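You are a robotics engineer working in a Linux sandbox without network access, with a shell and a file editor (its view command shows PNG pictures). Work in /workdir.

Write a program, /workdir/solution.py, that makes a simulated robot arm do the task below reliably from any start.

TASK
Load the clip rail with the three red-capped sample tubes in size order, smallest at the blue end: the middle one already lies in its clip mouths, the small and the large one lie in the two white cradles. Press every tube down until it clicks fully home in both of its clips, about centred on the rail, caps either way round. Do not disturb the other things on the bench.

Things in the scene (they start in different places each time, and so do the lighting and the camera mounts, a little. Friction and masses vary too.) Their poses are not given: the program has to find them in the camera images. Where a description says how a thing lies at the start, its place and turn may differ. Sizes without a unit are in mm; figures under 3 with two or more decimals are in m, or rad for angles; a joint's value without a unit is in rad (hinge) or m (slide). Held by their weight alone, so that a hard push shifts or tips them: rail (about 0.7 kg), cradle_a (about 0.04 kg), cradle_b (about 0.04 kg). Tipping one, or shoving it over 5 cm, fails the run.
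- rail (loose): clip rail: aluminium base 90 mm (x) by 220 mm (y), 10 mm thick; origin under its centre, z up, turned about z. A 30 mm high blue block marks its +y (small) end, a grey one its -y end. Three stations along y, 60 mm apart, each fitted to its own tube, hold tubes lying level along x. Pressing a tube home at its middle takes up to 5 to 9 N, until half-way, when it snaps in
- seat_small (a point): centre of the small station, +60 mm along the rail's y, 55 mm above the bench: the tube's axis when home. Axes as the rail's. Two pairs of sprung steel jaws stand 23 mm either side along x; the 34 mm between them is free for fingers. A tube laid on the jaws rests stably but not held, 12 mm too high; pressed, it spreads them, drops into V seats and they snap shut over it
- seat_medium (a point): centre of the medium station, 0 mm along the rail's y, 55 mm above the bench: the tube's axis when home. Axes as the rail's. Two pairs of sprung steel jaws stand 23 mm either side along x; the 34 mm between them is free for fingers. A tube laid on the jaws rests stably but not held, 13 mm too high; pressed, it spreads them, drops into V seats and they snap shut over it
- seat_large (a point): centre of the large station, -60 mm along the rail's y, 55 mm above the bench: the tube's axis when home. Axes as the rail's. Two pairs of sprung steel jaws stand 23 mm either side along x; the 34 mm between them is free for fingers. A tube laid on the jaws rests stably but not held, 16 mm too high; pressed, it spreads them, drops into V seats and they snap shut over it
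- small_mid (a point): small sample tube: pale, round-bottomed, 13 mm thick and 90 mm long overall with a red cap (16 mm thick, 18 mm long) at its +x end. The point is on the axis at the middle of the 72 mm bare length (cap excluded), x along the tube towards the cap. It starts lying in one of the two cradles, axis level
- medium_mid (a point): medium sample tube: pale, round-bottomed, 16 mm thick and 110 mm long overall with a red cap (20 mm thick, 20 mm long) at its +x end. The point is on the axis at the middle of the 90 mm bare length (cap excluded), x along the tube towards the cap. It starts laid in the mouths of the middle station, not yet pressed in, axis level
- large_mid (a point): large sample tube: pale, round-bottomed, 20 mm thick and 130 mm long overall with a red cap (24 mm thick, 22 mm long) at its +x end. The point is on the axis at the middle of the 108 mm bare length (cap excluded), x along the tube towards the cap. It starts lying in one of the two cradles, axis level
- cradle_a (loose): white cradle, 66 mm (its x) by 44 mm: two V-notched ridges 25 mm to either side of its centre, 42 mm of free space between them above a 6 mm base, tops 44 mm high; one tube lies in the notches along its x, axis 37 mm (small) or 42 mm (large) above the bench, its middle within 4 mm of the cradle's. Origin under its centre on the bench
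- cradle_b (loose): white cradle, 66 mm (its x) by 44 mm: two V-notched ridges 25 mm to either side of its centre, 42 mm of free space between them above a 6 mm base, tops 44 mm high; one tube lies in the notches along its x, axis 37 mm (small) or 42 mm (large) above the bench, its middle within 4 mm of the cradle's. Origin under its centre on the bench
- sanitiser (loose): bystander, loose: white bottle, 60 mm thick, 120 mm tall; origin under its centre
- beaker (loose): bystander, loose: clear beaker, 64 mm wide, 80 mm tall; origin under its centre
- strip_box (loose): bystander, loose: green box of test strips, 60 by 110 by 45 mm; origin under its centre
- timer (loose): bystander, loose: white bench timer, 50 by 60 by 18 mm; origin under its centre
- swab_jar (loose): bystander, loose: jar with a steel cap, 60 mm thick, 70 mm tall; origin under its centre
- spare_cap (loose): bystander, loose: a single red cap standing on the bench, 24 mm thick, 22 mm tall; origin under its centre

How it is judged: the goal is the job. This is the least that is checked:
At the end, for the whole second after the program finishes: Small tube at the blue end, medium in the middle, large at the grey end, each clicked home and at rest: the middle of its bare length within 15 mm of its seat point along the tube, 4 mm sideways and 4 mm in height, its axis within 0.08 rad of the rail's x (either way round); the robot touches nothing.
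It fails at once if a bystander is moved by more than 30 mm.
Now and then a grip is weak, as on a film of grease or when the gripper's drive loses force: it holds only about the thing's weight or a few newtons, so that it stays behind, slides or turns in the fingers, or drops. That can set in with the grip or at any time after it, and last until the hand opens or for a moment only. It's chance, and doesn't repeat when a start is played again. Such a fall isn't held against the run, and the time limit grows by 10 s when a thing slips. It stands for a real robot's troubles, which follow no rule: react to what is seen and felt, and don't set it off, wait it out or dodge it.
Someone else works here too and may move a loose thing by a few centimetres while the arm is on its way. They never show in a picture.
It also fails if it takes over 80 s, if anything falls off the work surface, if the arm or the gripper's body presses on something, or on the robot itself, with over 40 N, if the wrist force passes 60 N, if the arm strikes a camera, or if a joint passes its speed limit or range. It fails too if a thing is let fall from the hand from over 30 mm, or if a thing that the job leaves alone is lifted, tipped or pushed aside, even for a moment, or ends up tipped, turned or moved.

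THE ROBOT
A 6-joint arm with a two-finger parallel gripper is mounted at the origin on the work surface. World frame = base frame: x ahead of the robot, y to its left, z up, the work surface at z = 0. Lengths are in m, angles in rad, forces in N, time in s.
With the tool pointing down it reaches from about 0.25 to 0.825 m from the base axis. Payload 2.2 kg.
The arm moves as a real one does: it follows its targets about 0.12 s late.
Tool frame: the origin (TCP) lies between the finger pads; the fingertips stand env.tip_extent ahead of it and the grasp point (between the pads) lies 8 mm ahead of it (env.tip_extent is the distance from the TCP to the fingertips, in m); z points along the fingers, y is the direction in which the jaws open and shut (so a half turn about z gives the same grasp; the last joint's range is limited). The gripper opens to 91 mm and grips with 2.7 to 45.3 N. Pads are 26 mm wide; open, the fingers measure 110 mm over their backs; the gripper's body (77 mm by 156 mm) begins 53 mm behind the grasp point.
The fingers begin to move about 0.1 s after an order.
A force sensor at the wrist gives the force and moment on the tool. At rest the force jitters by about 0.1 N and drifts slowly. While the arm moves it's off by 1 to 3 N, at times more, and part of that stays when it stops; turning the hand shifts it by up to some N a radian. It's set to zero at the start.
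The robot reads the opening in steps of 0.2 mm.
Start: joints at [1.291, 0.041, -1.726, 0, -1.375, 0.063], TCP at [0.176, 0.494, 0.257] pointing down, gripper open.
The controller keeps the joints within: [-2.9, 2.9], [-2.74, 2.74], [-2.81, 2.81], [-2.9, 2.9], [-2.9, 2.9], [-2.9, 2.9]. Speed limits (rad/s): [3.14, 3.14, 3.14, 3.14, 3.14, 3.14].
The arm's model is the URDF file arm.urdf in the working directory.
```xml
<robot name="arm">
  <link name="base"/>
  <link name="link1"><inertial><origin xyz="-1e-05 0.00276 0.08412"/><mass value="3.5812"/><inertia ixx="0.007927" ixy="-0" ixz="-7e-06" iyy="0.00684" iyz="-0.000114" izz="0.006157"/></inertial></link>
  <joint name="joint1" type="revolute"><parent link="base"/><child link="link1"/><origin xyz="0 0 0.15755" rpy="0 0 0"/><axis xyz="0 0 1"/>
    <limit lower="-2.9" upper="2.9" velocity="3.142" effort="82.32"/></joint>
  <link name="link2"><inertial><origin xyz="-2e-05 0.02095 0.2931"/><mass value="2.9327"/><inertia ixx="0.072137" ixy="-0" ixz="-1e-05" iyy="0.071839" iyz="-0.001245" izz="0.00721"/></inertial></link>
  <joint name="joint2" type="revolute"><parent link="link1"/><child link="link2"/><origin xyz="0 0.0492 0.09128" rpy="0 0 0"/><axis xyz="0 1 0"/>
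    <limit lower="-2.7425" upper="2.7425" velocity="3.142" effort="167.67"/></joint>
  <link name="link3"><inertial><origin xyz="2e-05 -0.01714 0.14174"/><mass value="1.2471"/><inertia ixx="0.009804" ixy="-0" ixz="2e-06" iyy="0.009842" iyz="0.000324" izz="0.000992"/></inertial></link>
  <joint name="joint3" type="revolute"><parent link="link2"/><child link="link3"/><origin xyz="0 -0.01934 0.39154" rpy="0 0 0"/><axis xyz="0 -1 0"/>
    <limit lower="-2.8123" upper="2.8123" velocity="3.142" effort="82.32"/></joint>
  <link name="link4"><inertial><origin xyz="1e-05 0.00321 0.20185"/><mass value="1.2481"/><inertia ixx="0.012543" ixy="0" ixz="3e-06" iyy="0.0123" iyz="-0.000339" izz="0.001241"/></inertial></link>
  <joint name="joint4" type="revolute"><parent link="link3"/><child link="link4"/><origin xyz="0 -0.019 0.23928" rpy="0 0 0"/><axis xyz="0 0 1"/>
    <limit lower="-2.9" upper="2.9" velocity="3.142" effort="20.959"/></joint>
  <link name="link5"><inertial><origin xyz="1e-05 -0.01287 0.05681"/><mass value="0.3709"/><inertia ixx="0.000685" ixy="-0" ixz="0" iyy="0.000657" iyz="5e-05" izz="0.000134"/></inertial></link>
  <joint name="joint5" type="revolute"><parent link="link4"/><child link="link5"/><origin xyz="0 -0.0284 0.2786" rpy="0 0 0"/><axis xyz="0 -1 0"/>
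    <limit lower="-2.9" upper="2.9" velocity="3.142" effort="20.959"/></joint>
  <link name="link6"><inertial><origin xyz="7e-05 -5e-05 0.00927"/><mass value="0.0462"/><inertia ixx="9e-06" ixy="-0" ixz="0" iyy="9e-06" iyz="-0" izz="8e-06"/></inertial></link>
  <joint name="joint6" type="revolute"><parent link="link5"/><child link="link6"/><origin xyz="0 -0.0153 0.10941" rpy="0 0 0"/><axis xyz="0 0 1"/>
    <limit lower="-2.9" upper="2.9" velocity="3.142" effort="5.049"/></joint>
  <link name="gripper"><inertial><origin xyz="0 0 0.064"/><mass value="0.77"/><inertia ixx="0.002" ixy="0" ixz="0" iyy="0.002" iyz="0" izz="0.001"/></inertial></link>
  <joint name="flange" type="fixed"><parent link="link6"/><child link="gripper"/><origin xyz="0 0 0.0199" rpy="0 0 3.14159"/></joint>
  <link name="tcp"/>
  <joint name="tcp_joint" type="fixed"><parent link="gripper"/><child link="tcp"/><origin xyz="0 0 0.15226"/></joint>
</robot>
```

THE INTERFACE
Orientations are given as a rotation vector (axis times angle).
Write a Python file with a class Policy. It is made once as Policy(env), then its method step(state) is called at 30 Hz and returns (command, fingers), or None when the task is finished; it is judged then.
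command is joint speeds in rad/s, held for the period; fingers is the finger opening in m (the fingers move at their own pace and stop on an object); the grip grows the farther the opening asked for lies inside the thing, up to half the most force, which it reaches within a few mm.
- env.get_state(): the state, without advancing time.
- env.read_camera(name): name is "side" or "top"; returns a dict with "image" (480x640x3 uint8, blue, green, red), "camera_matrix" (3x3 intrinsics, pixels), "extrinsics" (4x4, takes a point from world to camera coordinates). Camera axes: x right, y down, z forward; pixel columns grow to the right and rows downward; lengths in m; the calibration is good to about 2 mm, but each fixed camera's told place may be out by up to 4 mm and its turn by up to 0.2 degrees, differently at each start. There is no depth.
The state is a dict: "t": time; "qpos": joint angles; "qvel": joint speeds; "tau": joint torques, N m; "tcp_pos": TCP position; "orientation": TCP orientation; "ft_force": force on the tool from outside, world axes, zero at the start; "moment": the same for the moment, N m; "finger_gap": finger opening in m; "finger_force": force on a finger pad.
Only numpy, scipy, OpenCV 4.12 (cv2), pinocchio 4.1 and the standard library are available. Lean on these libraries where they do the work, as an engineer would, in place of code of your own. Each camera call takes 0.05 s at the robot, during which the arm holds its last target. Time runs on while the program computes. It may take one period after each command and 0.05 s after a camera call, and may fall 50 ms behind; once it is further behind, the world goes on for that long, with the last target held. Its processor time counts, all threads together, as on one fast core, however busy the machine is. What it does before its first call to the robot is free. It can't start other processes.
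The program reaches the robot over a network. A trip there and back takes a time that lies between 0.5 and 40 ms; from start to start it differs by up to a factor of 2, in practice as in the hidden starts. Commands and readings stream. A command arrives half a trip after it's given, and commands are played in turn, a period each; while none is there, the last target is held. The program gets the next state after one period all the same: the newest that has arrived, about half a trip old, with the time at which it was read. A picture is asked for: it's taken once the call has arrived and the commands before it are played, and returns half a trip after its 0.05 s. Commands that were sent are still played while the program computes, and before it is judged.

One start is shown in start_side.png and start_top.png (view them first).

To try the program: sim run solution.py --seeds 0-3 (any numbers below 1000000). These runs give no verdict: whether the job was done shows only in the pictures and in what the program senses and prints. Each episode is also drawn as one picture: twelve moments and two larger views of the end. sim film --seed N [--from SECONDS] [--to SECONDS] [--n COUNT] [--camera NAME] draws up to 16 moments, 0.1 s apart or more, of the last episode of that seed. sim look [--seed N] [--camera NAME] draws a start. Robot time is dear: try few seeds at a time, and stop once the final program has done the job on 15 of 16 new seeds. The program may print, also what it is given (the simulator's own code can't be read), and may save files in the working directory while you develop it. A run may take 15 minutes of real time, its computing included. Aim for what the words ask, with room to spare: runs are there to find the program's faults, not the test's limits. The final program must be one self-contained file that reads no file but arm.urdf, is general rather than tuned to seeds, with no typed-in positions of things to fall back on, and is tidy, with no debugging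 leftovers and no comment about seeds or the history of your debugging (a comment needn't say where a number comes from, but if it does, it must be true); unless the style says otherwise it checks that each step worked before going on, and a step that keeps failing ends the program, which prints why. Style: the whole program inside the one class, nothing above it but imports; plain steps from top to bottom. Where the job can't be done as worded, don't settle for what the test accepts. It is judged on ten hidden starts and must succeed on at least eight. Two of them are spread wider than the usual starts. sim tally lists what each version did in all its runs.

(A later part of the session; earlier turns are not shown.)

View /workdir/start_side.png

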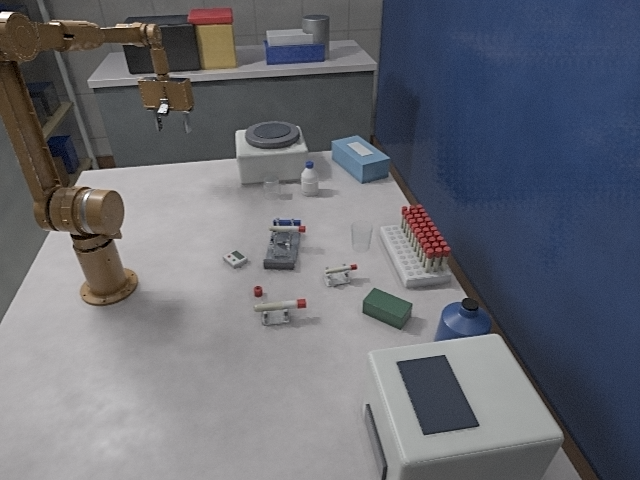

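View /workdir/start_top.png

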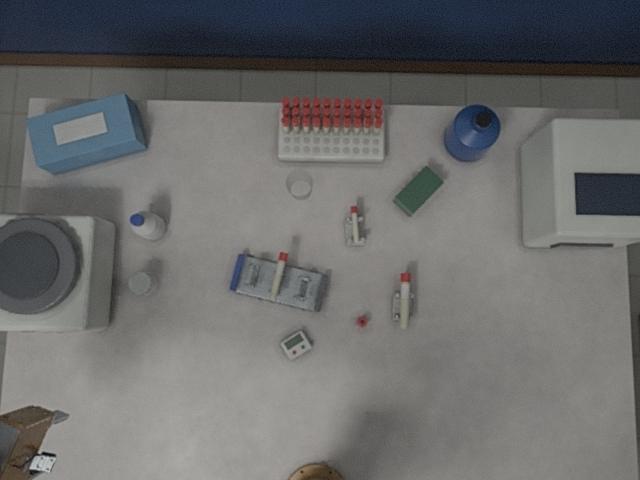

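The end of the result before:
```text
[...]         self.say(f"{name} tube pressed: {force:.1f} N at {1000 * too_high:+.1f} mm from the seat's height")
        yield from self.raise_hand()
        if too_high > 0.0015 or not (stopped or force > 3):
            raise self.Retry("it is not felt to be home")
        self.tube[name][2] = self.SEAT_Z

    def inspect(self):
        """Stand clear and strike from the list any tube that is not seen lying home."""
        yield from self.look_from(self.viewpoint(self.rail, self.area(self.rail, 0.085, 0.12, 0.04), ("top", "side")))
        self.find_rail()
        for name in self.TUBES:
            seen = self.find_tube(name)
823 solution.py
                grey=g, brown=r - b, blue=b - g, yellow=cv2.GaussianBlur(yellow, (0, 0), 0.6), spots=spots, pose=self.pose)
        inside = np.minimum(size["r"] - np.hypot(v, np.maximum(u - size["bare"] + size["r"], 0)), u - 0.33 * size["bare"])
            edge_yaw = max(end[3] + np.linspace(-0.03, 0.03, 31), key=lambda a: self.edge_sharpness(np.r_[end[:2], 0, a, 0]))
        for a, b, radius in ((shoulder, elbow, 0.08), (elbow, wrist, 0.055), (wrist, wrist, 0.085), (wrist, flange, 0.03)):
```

```bash
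cd /workdir; python3 - <<'E'
s=open('work.py').read()
def rep(a,b):
    global s
    assert a in s,a
    s=s.replace(a,b)
rep('''(((-0.030, -0.088, 0.060), (0.030, 0.088, 0.170)),
                  ((-0.068, -0.025, 0.045), (0.000, 0.025, 0.130)),
                  ((-0.022, -0.035, -0.020), (0.022, 0.035, 0.080)))''','''(((-0.020, -0.078, 0.072), (0.020, 0.078, 0.160)),
                  ((-0.058, -0.015, 0.055), (0.000, 0.015, 0.120)),
                  ((-0.013, -0.025, -0.011), (0.013, 0.025, 0.072)))''')
rep("def hidden(self, camera, points, pose):","def hidden(self, camera, points, pose, margin=0.01):")
rep("(local > low) & (local < high)","(local + margin > low) & (local - margin < high)")
rep('''if not self.hidden("side", cap[None], self.pose)]''','''if not self.hidden("side", cap[None], self.pose, margin=0)]''')
rep("axis=1).min() > 10]","axis=1).min() > 5]")
rep('''        for a, b, radius in ((shoulder, elbow, 0.08), (elbow, wrist, 0.055), (wrist, wrist, 0.085), (wrist, flange, 0.03)):
''','''        limbs = (shoulder, elbow, 0.08), (elbow, wrist, 0.055), (wrist, wrist, 0.085), (wrist, flange, 0.03)
        for a, b, radius in limbs:
''')
rep('''            edge_yaw = max(end[3] + np.linspace(-0.03, 0.03, 31), key''','''            yaws = end[3] + np.linspace(-0.03, 0.03, 31)
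            edge_yaw = max(yaws, key''')
rep('''        inside = np.minimum(size["r"] - np.hypot(v, np.maximum(u - size["bare"] + size["r"], 0)), u - 0.33 * size["bare"])
        template = np.clip(inside / 0.006''','''        in_tube = size["r"] - np.hypot(v, np.maximum(u - size["bare"] + size["r"], 0))
        in_yellow = np.minimum(in_tube, u - 0.33 * size["bare"])
        template = np.clip(in_yellow / 0.006''')
rep('''            self.view[name] = dict(
                grey=g, brown=r - b, blue=b - g, yellow=cv2.GaussianBlur(yellow, (0, 0), 0.6), spots=spots, pose=self.pose)
''','''            self.view[name] = dict(grey=g, brown=r - b, blue=b - g, yellow=cv2.GaussianBlur(yellow, (0, 0), 0.6),
                                   spots=spots, pose=self.pose)
''')
rep('''        along, sideways, height = self.from_seat(name)
        if abs(along) < 0.03 and abs(sideways) < 0.008 and height > -0.008:
            if height < 0.004:
                raise self.Abort(f"the {name} tube is clipped in off-centre; pulling it out could lift the rail")
            grasp[:2] -= along * self.axes(self.rail)[:2, 0]       # the fingers only fit between the clips
        on_rail = self.over_rail(tube[:3])
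''','''        along, sideways, height = self.from_seat(name)
        on_rail = self.over_rail(tube[:3])
        if on_rail and abs(along) < 0.03 and abs(np.sin(tube[3] - self.rail[3])) < 0.2:
            if abs(sideways) < 0.004 and abs(height) < 0.004:
                raise self.Abort(f"the {name} tube is clipped in off-centre; pulling it out could lift the rail")
            axis = self.axes(tube)[:, 0]
            grasp[:3] -= axis * along / (axis @ self.axes(self.rail)[:, 0])   # the fingers only fit between the clips
''')
rep('''        self.q = self.state["qpos"].copy()
        origin, axes = self.hand()
        self.pose = np.r_[origin, np.arctan2(axes[1, 0], axes[0, 0]), 0]
        self.opening = 0.04

''','')
rep('''        self.camera = {} ''','''        self.state = env.get_state()
        origin, axes = self.hand()
        self.pose = np.r_[origin, np.arctan2(axes[1, 0], axes[0, 0]), 0]   # the hand's target
        self.q = self.state["qpos"].copy()                                 # the joints' target
        self.opening = 0.04                                                # the fingers' target
        self.camera = {} ''')
rep('''            seen = self.find_tube(name)
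            offset = self.from_seat(name)
            self.say(f"{name} tube " + (f"lies {np.round(1000 * offset, 1)} mm from its seat" if seen else "not seen"))
            if not (seen and self.on_station(name) and offset[2] < 0.007):
                self.home.discard(name)
''','''            seen = self.find_tube(name)
            along, sideways, height = self.from_seat(name)
            if seen and self.on_station(name) and height < 0.007:
                self.say(f"{name} tube seen home: {1000 * along:+.1f} mm along, {1000 * sideways:+.1f} mm sideways")
            else:
                self.say(f"{name} tube is not seen home")
                self.home.discard(name)
''')
rep('''            yield from self.move([eye[0] + 0.03, y, 0.18, -np.pi / 2, facing])
            yield from self.settle()
            self.look()
''','''            yield from self.look_from([eye[0] + 0.03, y, 0.18, -np.pi / 2, facing])
''')
rep("except (self.Abort, self.Retry) as why","except self.Abort as why")
rep("        rests = np.array(","        # A level tube close to a height at which it can rest is taken to rest there.\n        rests = np.array(")
rep('''                    found.append((match + 0.15''','''                    found.append((match + 0.15''')
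def cut(a,b):
    global s
    i=s.index(a);j=s.index(b);t=s[i:j];s=s[:i]+s[j:];return t
rec=cut('    def set_down(','    def press(')+cut('    def roll_clear(','    def pick(')
rep('    # ------------------------------------------------------------------ cameras','    # ------------------------------------------------------------------ after a slip\n\n'+rec+'    # ------------------------------------------------------------------ cameras')
open('work.py','w').write(s)
E
python3 mk.py; grep -c DBG solution.py; awk 'length>120' solution.py; sim run solution.py --seeds 200-215 > out2.txt; grep -v drawn out2.txt | sed 's/peaks.*: {/{/; s/ from the seat.s height//; s/ tube//' | awk '/pressed|seen home:/{$1="";$2="";printf "%s |",$0;next}{print}'
```

```text
0
seed 200: ran (43.01 s, 0.07 s of it while the program computed)
  {'wrist_N': 10.26, 'joint_speed': 0.69}
  printed:
  medium pressed: 9.2 N at -0.5 mm |  small pressed: 8.2 N at -0.5 mm |  large pressed: 9.5 N at -0.4 mm |  medium seen home: -2.7 mm along, +0.9 mm sideways |  small seen home: -0.3 mm along, +0.3 mm sideways |  large seen home: -2.1 mm along, +0.6 mm sideways |     41.4 s  done: all threes are home
seed 201: ran (42.86 s, 0.09 s of it while the program computed)
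  {'wrist_N': 10.2, 'joint_speed': 0.7}
  printed:
  medium pressed: 9.7 N at -0.8 mm |  small pressed: 7.4 N at -0.9 mm |  large pressed: 9.6 N at -0.7 mm |  medium seen home: -5.1 mm along, +0.7 mm sideways |  small seen home: -1.3 mm along, -0.0 mm sideways |  large seen home: -3.7 mm along, +0.8 mm sideways |     41.2 s  done: all threes are home
seed 202: ran (41.96 s, 0.08 s of it while the program computed)
  {'wrist_N': 12.88, 'joint_speed': 0.69}
  printed:
  medium pressed: 12.5 N at -0.8 mm |  small pressed: 10.9 N at -1.0 mm |  large pressed: 12.4 N at -0.7 mm |  medium seen home: +0.6 mm along, +0.4 mm sideways |  small seen home: -0.2 mm along, +0.4 mm sideways |  large seen home: -3.7 mm along, +1.0 mm sideways |     40.4 s  done: all threes are home
seed 203: ran (40.17 s, 0.07 s of it while the program computed)
  {'wrist_N': 6.98, 'joint_speed': 0.7}
  printed:
  medium pressed: 6.3 N at -0.8 mm |  small pressed: 5.4 N at -0.8 mm |  large pressed: 6.9 N at -0.7 mm |  medium seen home: -3.3 mm along, +1.1 mm sideways |  small seen home: -0.6 mm along, +0.9 mm sideways |  large seen home: -2.3 mm along, +1.1 mm sideways |     38.6 s  done: all threes are home
seed 204: ran (41.25 s, 0.05 s of it while the program computed)
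  {'wrist_N': 10.87, 'joint_speed': 0.69}
  printed:
  medium pressed: 10.3 N at -0.8 mm |  small pressed: 8.2 N at -0.9 mm |  large pressed: 9.9 N at -0.7 mm |  medium seen home: -0.1 mm along, -0.4 mm sideways |  small seen home: -0.9 mm along, -0.5 mm sideways |  large seen home: -4.4 mm along, -0.2 mm sideways |     39.6 s  done: all threes are home
seed 205: ran (47.59 s, 0.08 s of it while the program computed)
  {'wrist_N': 9.68, 'joint_speed': 0.69}
  printed:
  medium pressed: 8.5 N at -0.8 mm |  small pressed: 6.1 N at -0.9 mm |     35.5 s  the rail has moved
  large pressed: 9.3 N at -0.7 mm |  medium seen home: -4.2 mm along, +0.0 mm sideways |  small seen home: -0.7 mm along, +0.2 mm sideways |  large seen home: -2.8 mm along, +0.1 mm sideways |     46.0 s  done: all threes are home
seed 206: ran (47.89 s, 0.05 s of it while the program computed)
  {'wrist_N': 7.0, 'joint_speed': 0.7}
  printed:
  medium pressed: 6.3 N at -0.8 mm |     16.3 s  small: the grip feels weak
  small pressed: 5.7 N at -0.9 mm |     35.3 s  the rail has moved
  large pressed: 6.3 N at -0.6 mm |  medium seen home: +1.6 mm along, +0.4 mm sideways |  small seen home: -0.8 mm along, +0.0 mm sideways |  large seen home: -3.1 mm along, +0.5 mm sideways |     46.3 s  done: all threes are home
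seed 207: ran (42.54 s, 0.08 s of it while the program computed)
  {'wrist_N': 7.21, 'joint_speed': 0.7}
  printed:
  medium pressed: 6.6 N at -0.8 mm |  small pressed: 6.4 N at -0.8 mm |  large pressed: 5.8 N at -0.6 mm |  medium seen home: -4.2 mm along, +0.3 mm sideways |  small seen home: +0.5 mm along, +0.4 mm sideways |  large seen home: -2.0 mm along, +0.6 mm sideways |     40.9 s  done: all threes are home
seed 208: ran (40.82 s, 0.07 s of it while the program computed)
  {'wrist_N': 9.24, 'joint_speed': 0.69}
  printed:
  medium pressed: 7.9 N at -0.7 mm |  small pressed: 8.7 N at -0.7 mm |  large pressed: 8.1 N at -0.4 mm |  medium seen home: -2.3 mm along, +0.5 mm sideways |  small seen home: -1.0 mm along, +0.7 mm sideways |  large seen home: -1.5 mm along, +0.7 mm sideways |     39.2 s  done: all threes are home
seed 209: ran (53.41 s, 0.07 s of it while the program computed)
  {'wrist_N': 9.32, 'joint_speed': 0.7}
  printed:
  medium pressed: 7.5 N at -0.8 mm |     22.8 s  the clips are not felt where they should be
  small pressed: 6.8 N at -0.9 mm |  large pressed: 8.8 N at -0.7 mm |  medium seen home: -1.2 mm along, -0.4 mm sideways |  small seen home: -0.4 mm along, -0.3 mm sideways |  large seen home: -0.9 mm along, -0.0 mm sideways |     51.7 s  done: all threes are home
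seed 210: ran (42.4 s, 0.06 s of it while the program computed)
  {'wrist_N': 8.31, 'joint_speed': 0.7}
  printed:
  medium pressed: 7.6 N at -0.6 mm |  small pressed: 7.2 N at -0.5 mm |  large pressed: 7.2 N at -0.5 mm |  medium seen home: -1.1 mm along, +0.7 mm sideways |  small seen home: -1.2 mm along, +0.3 mm sideways |  large seen home: -1.7 mm along, +0.3 mm sideways |     40.8 s  done: all threes are home
seed 211: ran (43.13 s, 0.07 s of it while the program computed)
  {'wrist_N': 7.45, 'joint_speed': 0.69}
  printed:
  medium pressed: 7.0 N at -0.7 mm |  small pressed: 5.9 N at -0.8 mm |  large pressed: 7.5 N at -0.5 mm |  medium seen home: -3.1 mm along, +0.1 mm sideways |  small seen home: +0.5 mm along, -0.4 mm sideways |  large seen home: -2.6 mm along, +0.2 mm sideways |     41.5 s  done: all threes are home
seed 212: ran (42.93 s, 0.07 s of it while the program computed)
  {'wrist_N': 7.77, 'joint_speed': 0.69}
  printed:
  medium pressed: 6.7 N at -0.7 mm |  small pressed: 7.6 N at -0.7 mm |  large pressed: 5.9 N at -0.6 mm |  medium seen home: -3.9 mm along, +0.6 mm sideways |  small seen home: -0.5 mm along, +0.3 mm sideways |  large seen home: -1.0 mm along, +0.8 mm sideways |     41.3 s  done: all threes are home
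seed 213: ran (42.63 s, 0.07 s of it while the program computed)
  {'wrist_N': 9.03, 'joint_speed': 0.7}
  printed:
  medium pressed: 8.4 N at -0.8 mm |  small pressed: 6.5 N at -0.9 mm |  large pressed: 8.5 N at -0.7 mm |  medium seen home: +4.0 mm along, -0.2 mm sideways |  small seen home: -1.5 mm along, -0.3 mm sideways |  large seen home: -2.8 mm along, -0.4 mm sideways |     41.0 s  done: all threes are home
seed 214: ran (45.93 s, 0.07 s of it while the program computed)
  {'wrist_N': 18.24, 'joint_speed': 0.69}
  printed:
  medium pressed: 17.3 N at -0.5 mm |  small pressed: 16.2 N at -0.6 mm |  large pressed: 15.5 N at -0.5 mm |  medium seen home: +2.9 mm along, -0.4 mm sideways |  small seen home: -0.2 mm along, -0.3 mm sideways |  large seen home: -3.4 mm along, +0.1 mm sideways |     44.3 s  done: all threes are home
seed 215: ran (42.59 s, 0.07 s of it while the program computed)
  {'wrist_N': 8.38, 'joint_speed': 0.7}
  printed:
  medium pressed: 7.7 N at -0.8 mm |  small pressed: 7.9 N at -0.8 mm |  large pressed: 7.3 N at -0.7 mm |  medium seen home: -5.7 mm along, -1.2 mm sideways |  small seen home: -0.2 mm along, -1.5 mm sideways |  large seen home: -2.7 mm along, -0.7 mm sideways |     41.0 s  done: all threes are home
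16 run
```

```bash
cd /workdir; python3 - <<'E'
import cv2,glob,numpy as np
T=[]
for k in range(200,216):
    a=cv2.imread(glob.glob('pics/film_*_%d.png'%k)[-1]);h=a.shape[0]
    t=cv2.resize(a[h-330:h-70,110:500],None,fx=1.3,fy=1.3,interpolation=cv2.INTER_CUBIC);cv2.putText(t,str(k),(5,25),0,.8,(0,255,255),2);T.append(t)
cv2.imwrite('pics/z.png',np.vstack([np.hstack(T[i:i+4]) for i in range(0,16,4)]))
E
sim film --seed 205 --from 30 --to 44 --n 6 --camera side; sim film --seed 206 --from 30 --to 44 --n 6 --camera side; sim film --seed 209 --from 20 --to 33 --n 9 --camera side; sim tally | tail -8; grep -n -i -E 'seed|debug|dbg|pickle|open\(' solution.py; grep -n '#' solution.py | grep -v -- '----'
```

View /workdir/pics/z.png

```text
picture: /workdir/pics/part_0_205.png
picture: /workdir/pics/part_1_206.png
picture: /workdir/pics/part_2_209.png
version 10, dev.py: 1 runs, on seeds 3; peak wrist force 24 N, highest fall 44 mm, largest shift of a thing to be left alone 13 mm
version 11, dev.py: 1 runs, on seeds 6; peak wrist force 10 N, highest fall 112 mm, largest shift of a thing to be left alone 1 mm
version 12, dev.py: 1 runs, on seeds 9; peak wrist force 9 N, highest fall 1 mm, largest shift of a thing to be left alone 0 mm
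version 13, dev.py: 2 runs, on seeds 6-7; peak wrist force 24 N, highest fall 21 mm, largest shift of a thing to be left alone 2 mm
version 14, dev.py: 2 runs, on seeds 9,15; peak wrist force 11 N, highest fall 2 mm, largest shift of a thing to be left alone 1 mm
version 15, dev.py: 10 runs, on seeds 100-109; peak wrist force 12 N, highest fall 2 mm, largest shift of a thing to be left alone 2 mm
version 16, dev.py: 2 runs, on seeds 100,106; peak wrist force 12 N, highest fall 1 mm, largest shift of a thing to be left alone 1 mm
version 17, solution.py as it stands: 16 runs, on seeds 200-215; peak wrist force 18 N, highest fall 2 mm, largest shift of a thing to be left alone 3 mm
27:    GRASP_AHEAD = 0.008      # from the TCP to the grasp point
28:    TRAVEL_Z = 0.160         # fingertips and a held tube clear the tallest loose thing
29:    PAD = 0.013              # half the width of a finger pad
32:    BLUE_BLOCK = np.array([0.0, 0.1036, 0.021])   # its centre in the rail's frame
33:    # Plain broad face of the hand's body in the hand's frame: x, half width, upper z, lower z.
35:    # Boxes around the hand's body, its bracket and its fingers, in the hand's frame.
54:        self.pose = np.r_[origin, np.arctan2(axes[1, 0], axes[0, 0]), 0]   # the hand's target
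55:        self.q = self.state["qpos"].copy()                                 # the joints' target
56:        self.opening = 0.04                                                # the fingers' target
57:        self.camera = {}         # geometry of each camera
58:        self.view = {}           # colour maps of each camera's last pictures
59:        self.tube = {}           # last known pose of each tube
61:        self.decoys = []         # red spots of the top view that are not the tubes' caps
62:        self.clutter = None      # edge strength in the first top view
63:        self.cap_in_hand = None  # where the held tube's cap was in the hand's frame when gripped
64:        self.missed_caps = []    # places where the side camera looked for a cap in vain
65:        self.unsettled = set()   # names of the tubes that may not lie level
66:        self.home = set()        # names of the tubes that are home
161:            grasp[:3] -= axis * along / (axis @ self.axes(self.rail)[:, 0])   # the fingers only fit between the clips
230:            target = np.r_[rest[:4], -np.clip(tilt, -0.33, 0.33)]   # the hand leans so that the tube lies level
318:        down = -1 if slope > 0 else 1                               # the way along x in which the tube slopes down
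327:        self.opening = 2 * size["r"] - 0.0004                       # a light grip lets the tube turn
350:        for rolled in (size["r"] - 0.001, 2 * size["r"] - 0.004):   # the tips may overhang by as much as it is to roll
378:                spots[:, 1] += 0.45      # lit from above, a cap looks reddest a little above its centre
456:            bleed = 0.45 + 0.2 * x[6]      # pixels by which colour spreads past an edge
535:        # A level tube close to a height at which it can rest is taken to rest there.
604:                for miss in np.arange(-0.013, 0.0135, 0.001):       # by how much the axis passes the grasp point
707:        centred = abs(along) < (0.014 if height < 0.004 else 0.010)     # pressing may shift it a little
788:                # The target runs ahead of the arm: take it back to where the arm is.
```

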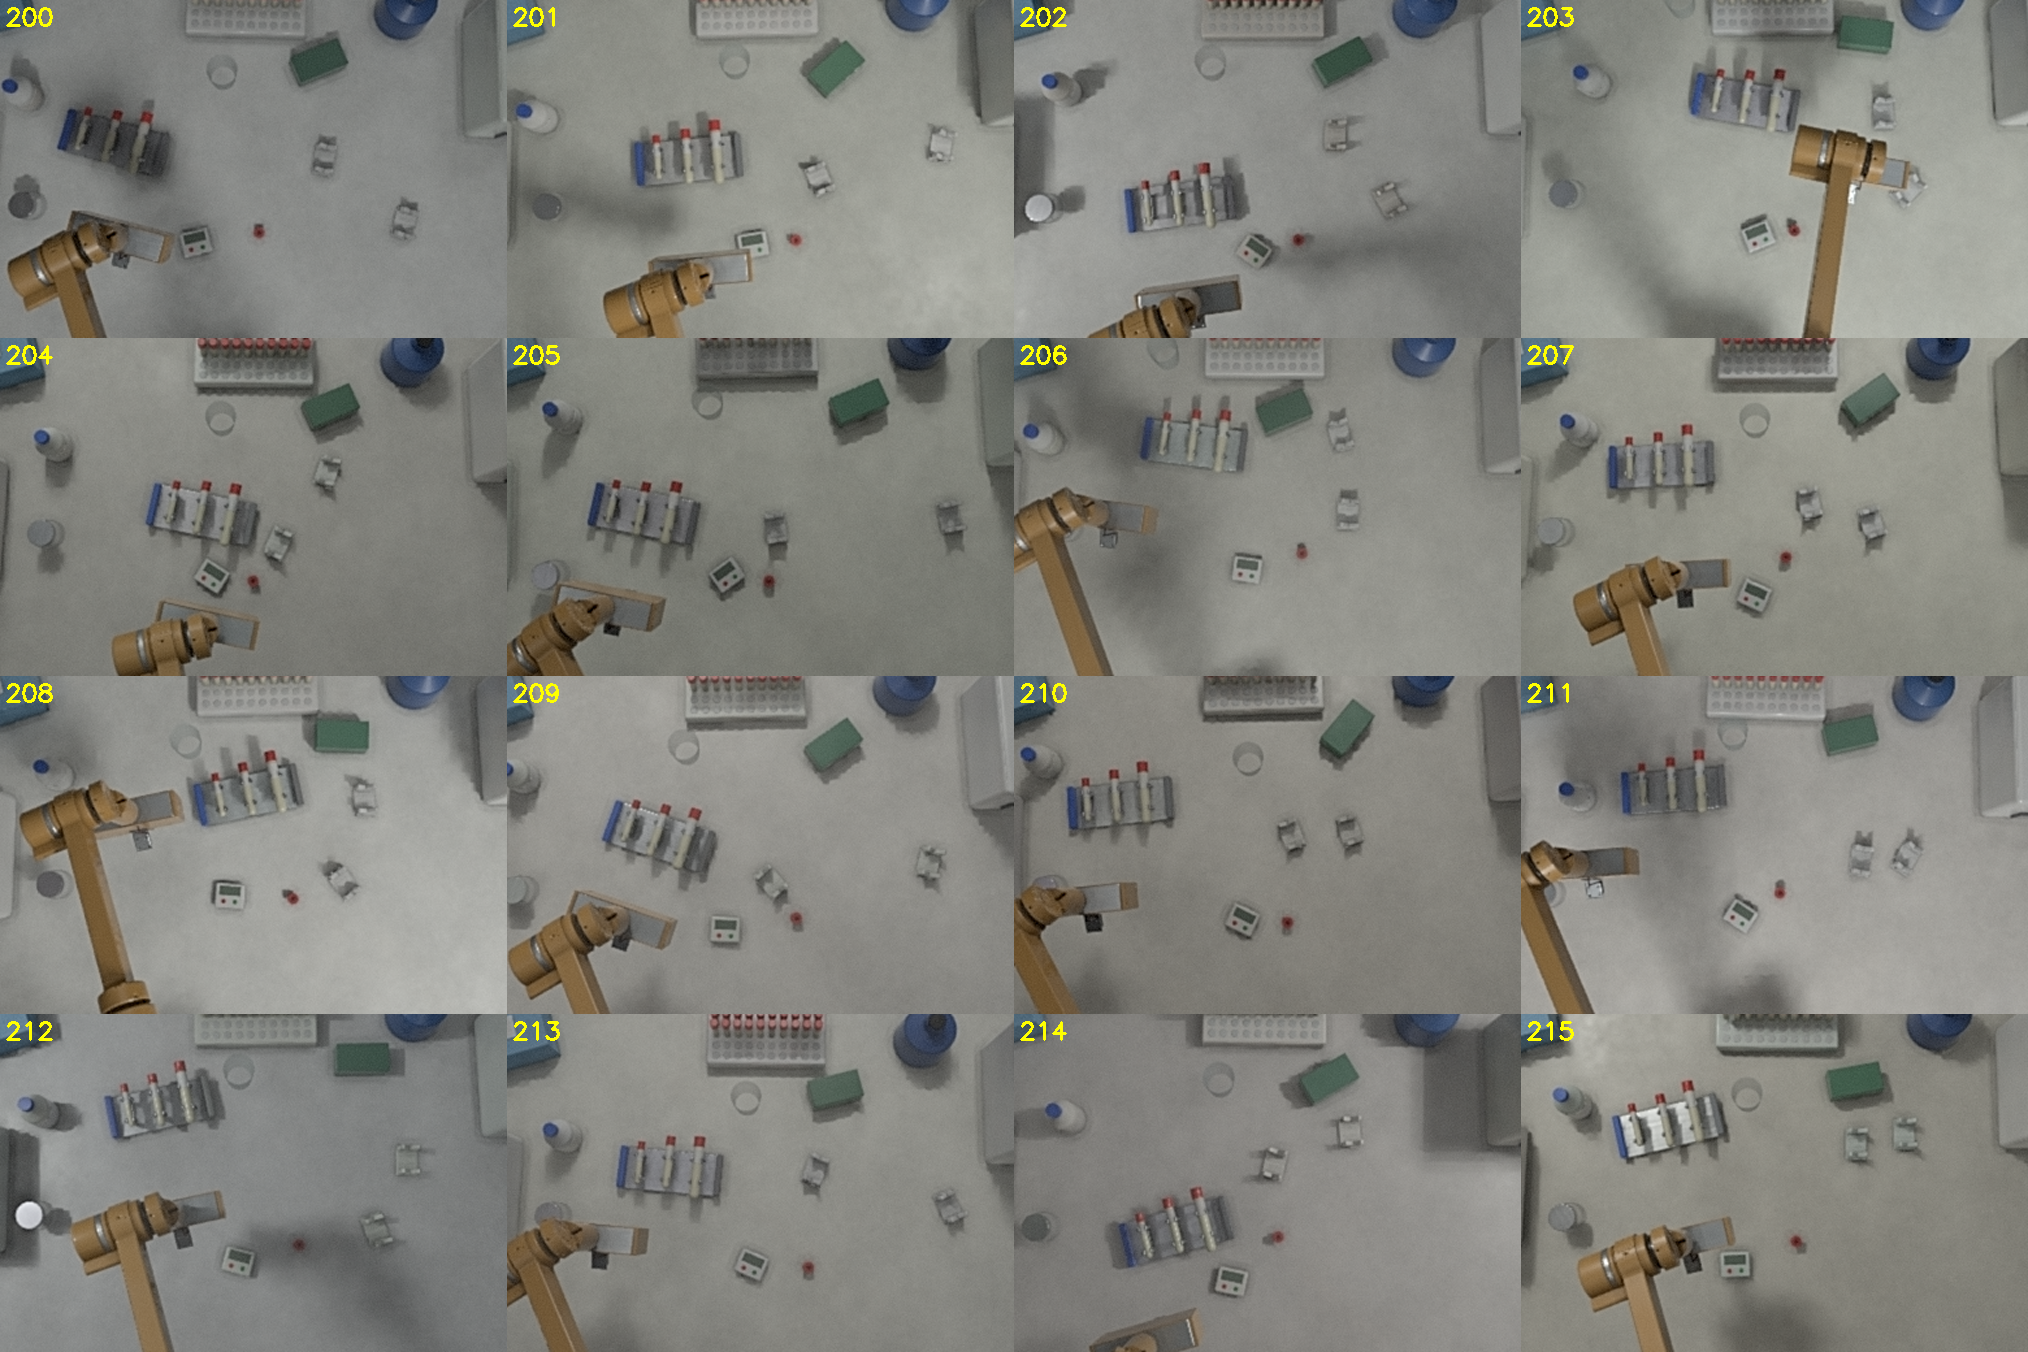

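View /workdir/pics/part_0_205.png

View /workdir/pics/part_1_206.png

View /workdir/pics/part_2_209.png

```bash
cd /workdir; sim tally; mkdir -p dev; mv data dev.py work.py mk.py t_*.py off*.py probe.py grab.py fitbox.py shots.py lib.py ren.py ids.txt out?.txt dev/; rm -rf __pycache__; ls
```

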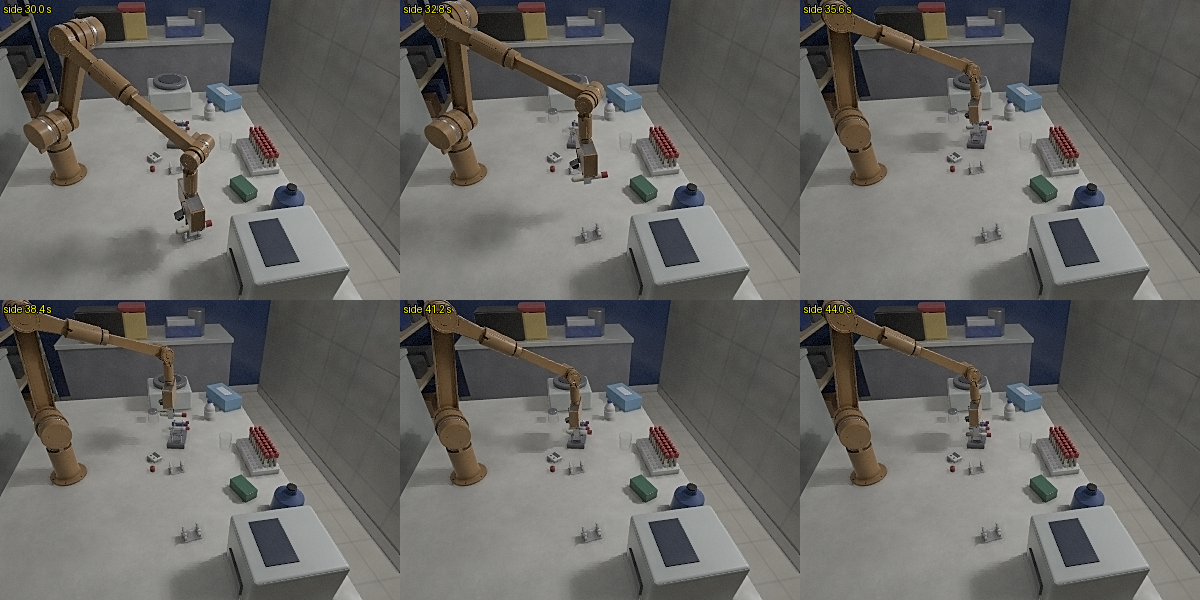

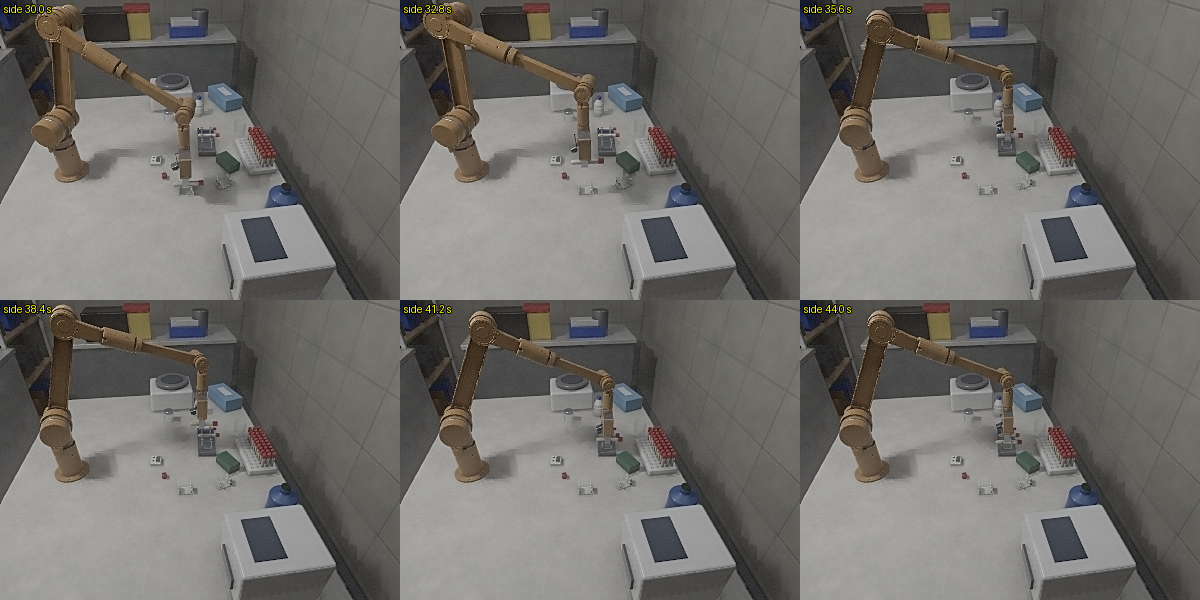

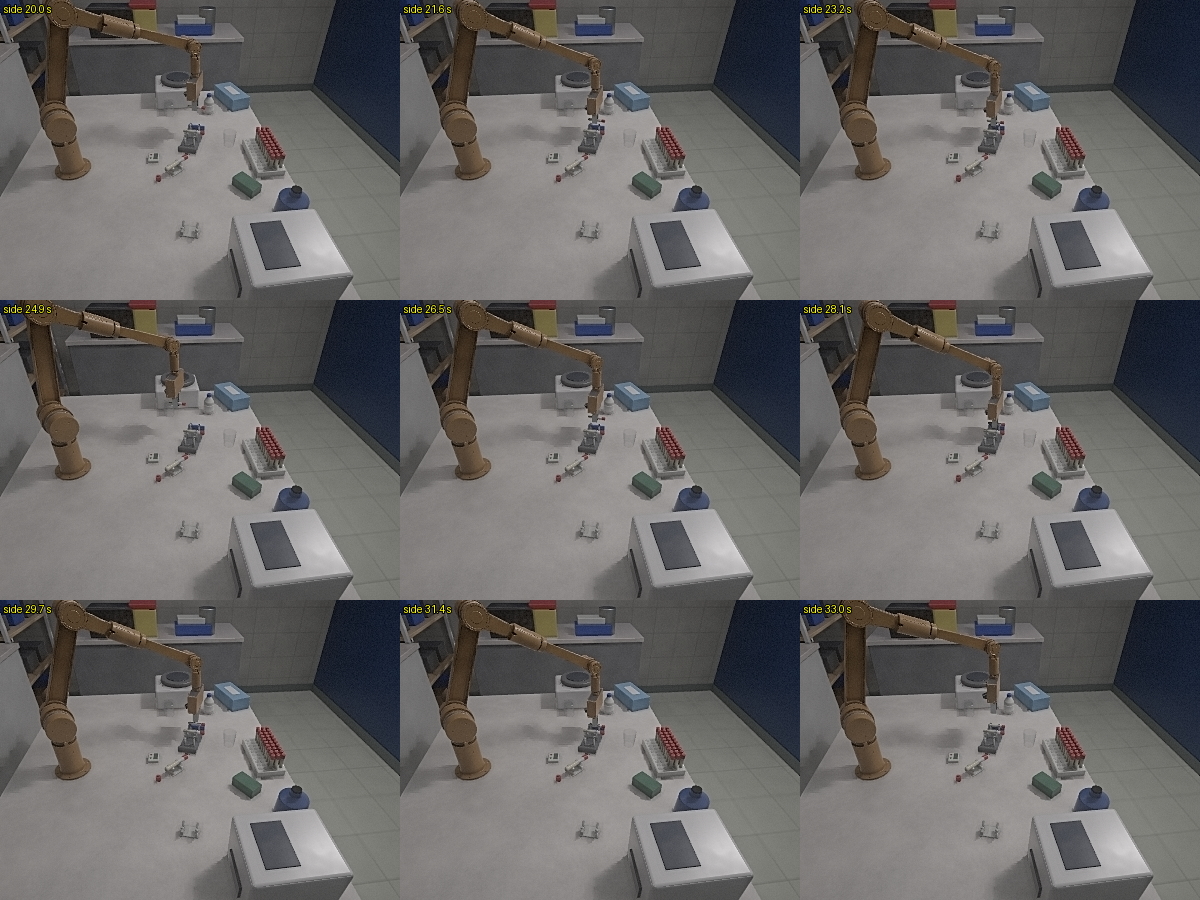

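```text
versions 1-5: 22 runs
version 6, dev.py: 2 runs, on seeds 1,10; peak wrist force 8 N, highest fall 1 mm, largest shift of a thing to be left alone 4 mm
version 7, dev.py: 4 runs, on seeds 5,10,12,14; peak wrist force 13 N, highest fall 2 mm, largest shift of a thing to be left alone 2 mm
version 8, dev.py: 1 runs, on seeds 3; peak wrist force 14 N, highest fall 1 mm, largest shift of a thing to be left alone 1 mm
version 9, dev.py: 4 runs, on seeds 4,6-8; peak wrist force 42 N, highest fall 130 mm, largest shift of a thing to be left alone 3 mm
version 10, dev.py: 1 runs, on seeds 3; peak wrist force 24 N, highest fall 44 mm, largest shift of a thing to be left alone 13 mm
version 11, dev.py: 1 runs, on seeds 6; peak wrist force 10 N, highest fall 112 mm, largest shift of a thing to be left alone 1 mm
version 12, dev.py: 1 runs, on seeds 9; peak wrist force 9 N, highest fall 1 mm, largest shift of a thing to be left alone 0 mm
version 13, dev.py: 2 runs, on seeds 6-7; peak wrist force 24 N, highest fall 21 mm, largest shift of a thing to be left alone 2 mm
version 14, dev.py: 2 runs, on seeds 9,15; peak wrist force 11 N, highest fall 2 mm, largest shift of a thing to be left alone 1 mm
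version 15, dev.py: 10 runs, on seeds 100-109; peak wrist force 12 N, highest fall 2 mm, largest shift of a thing to be left alone 2 mm
version 16, dev.py: 2 runs, on seeds 100,106; peak wrist force 12 N, highest fall 1 mm, largest shift of a thing to be left alone 1 mm
version 17, solution.py as it stands: 16 runs, on seeds 200-215; peak wrist force 18 N, highest fall 2 mm, largest shift of a thing to be left alone 3 mm
arm.urdf
dev
pics
solution.py
start_side.png
start_top.png
```

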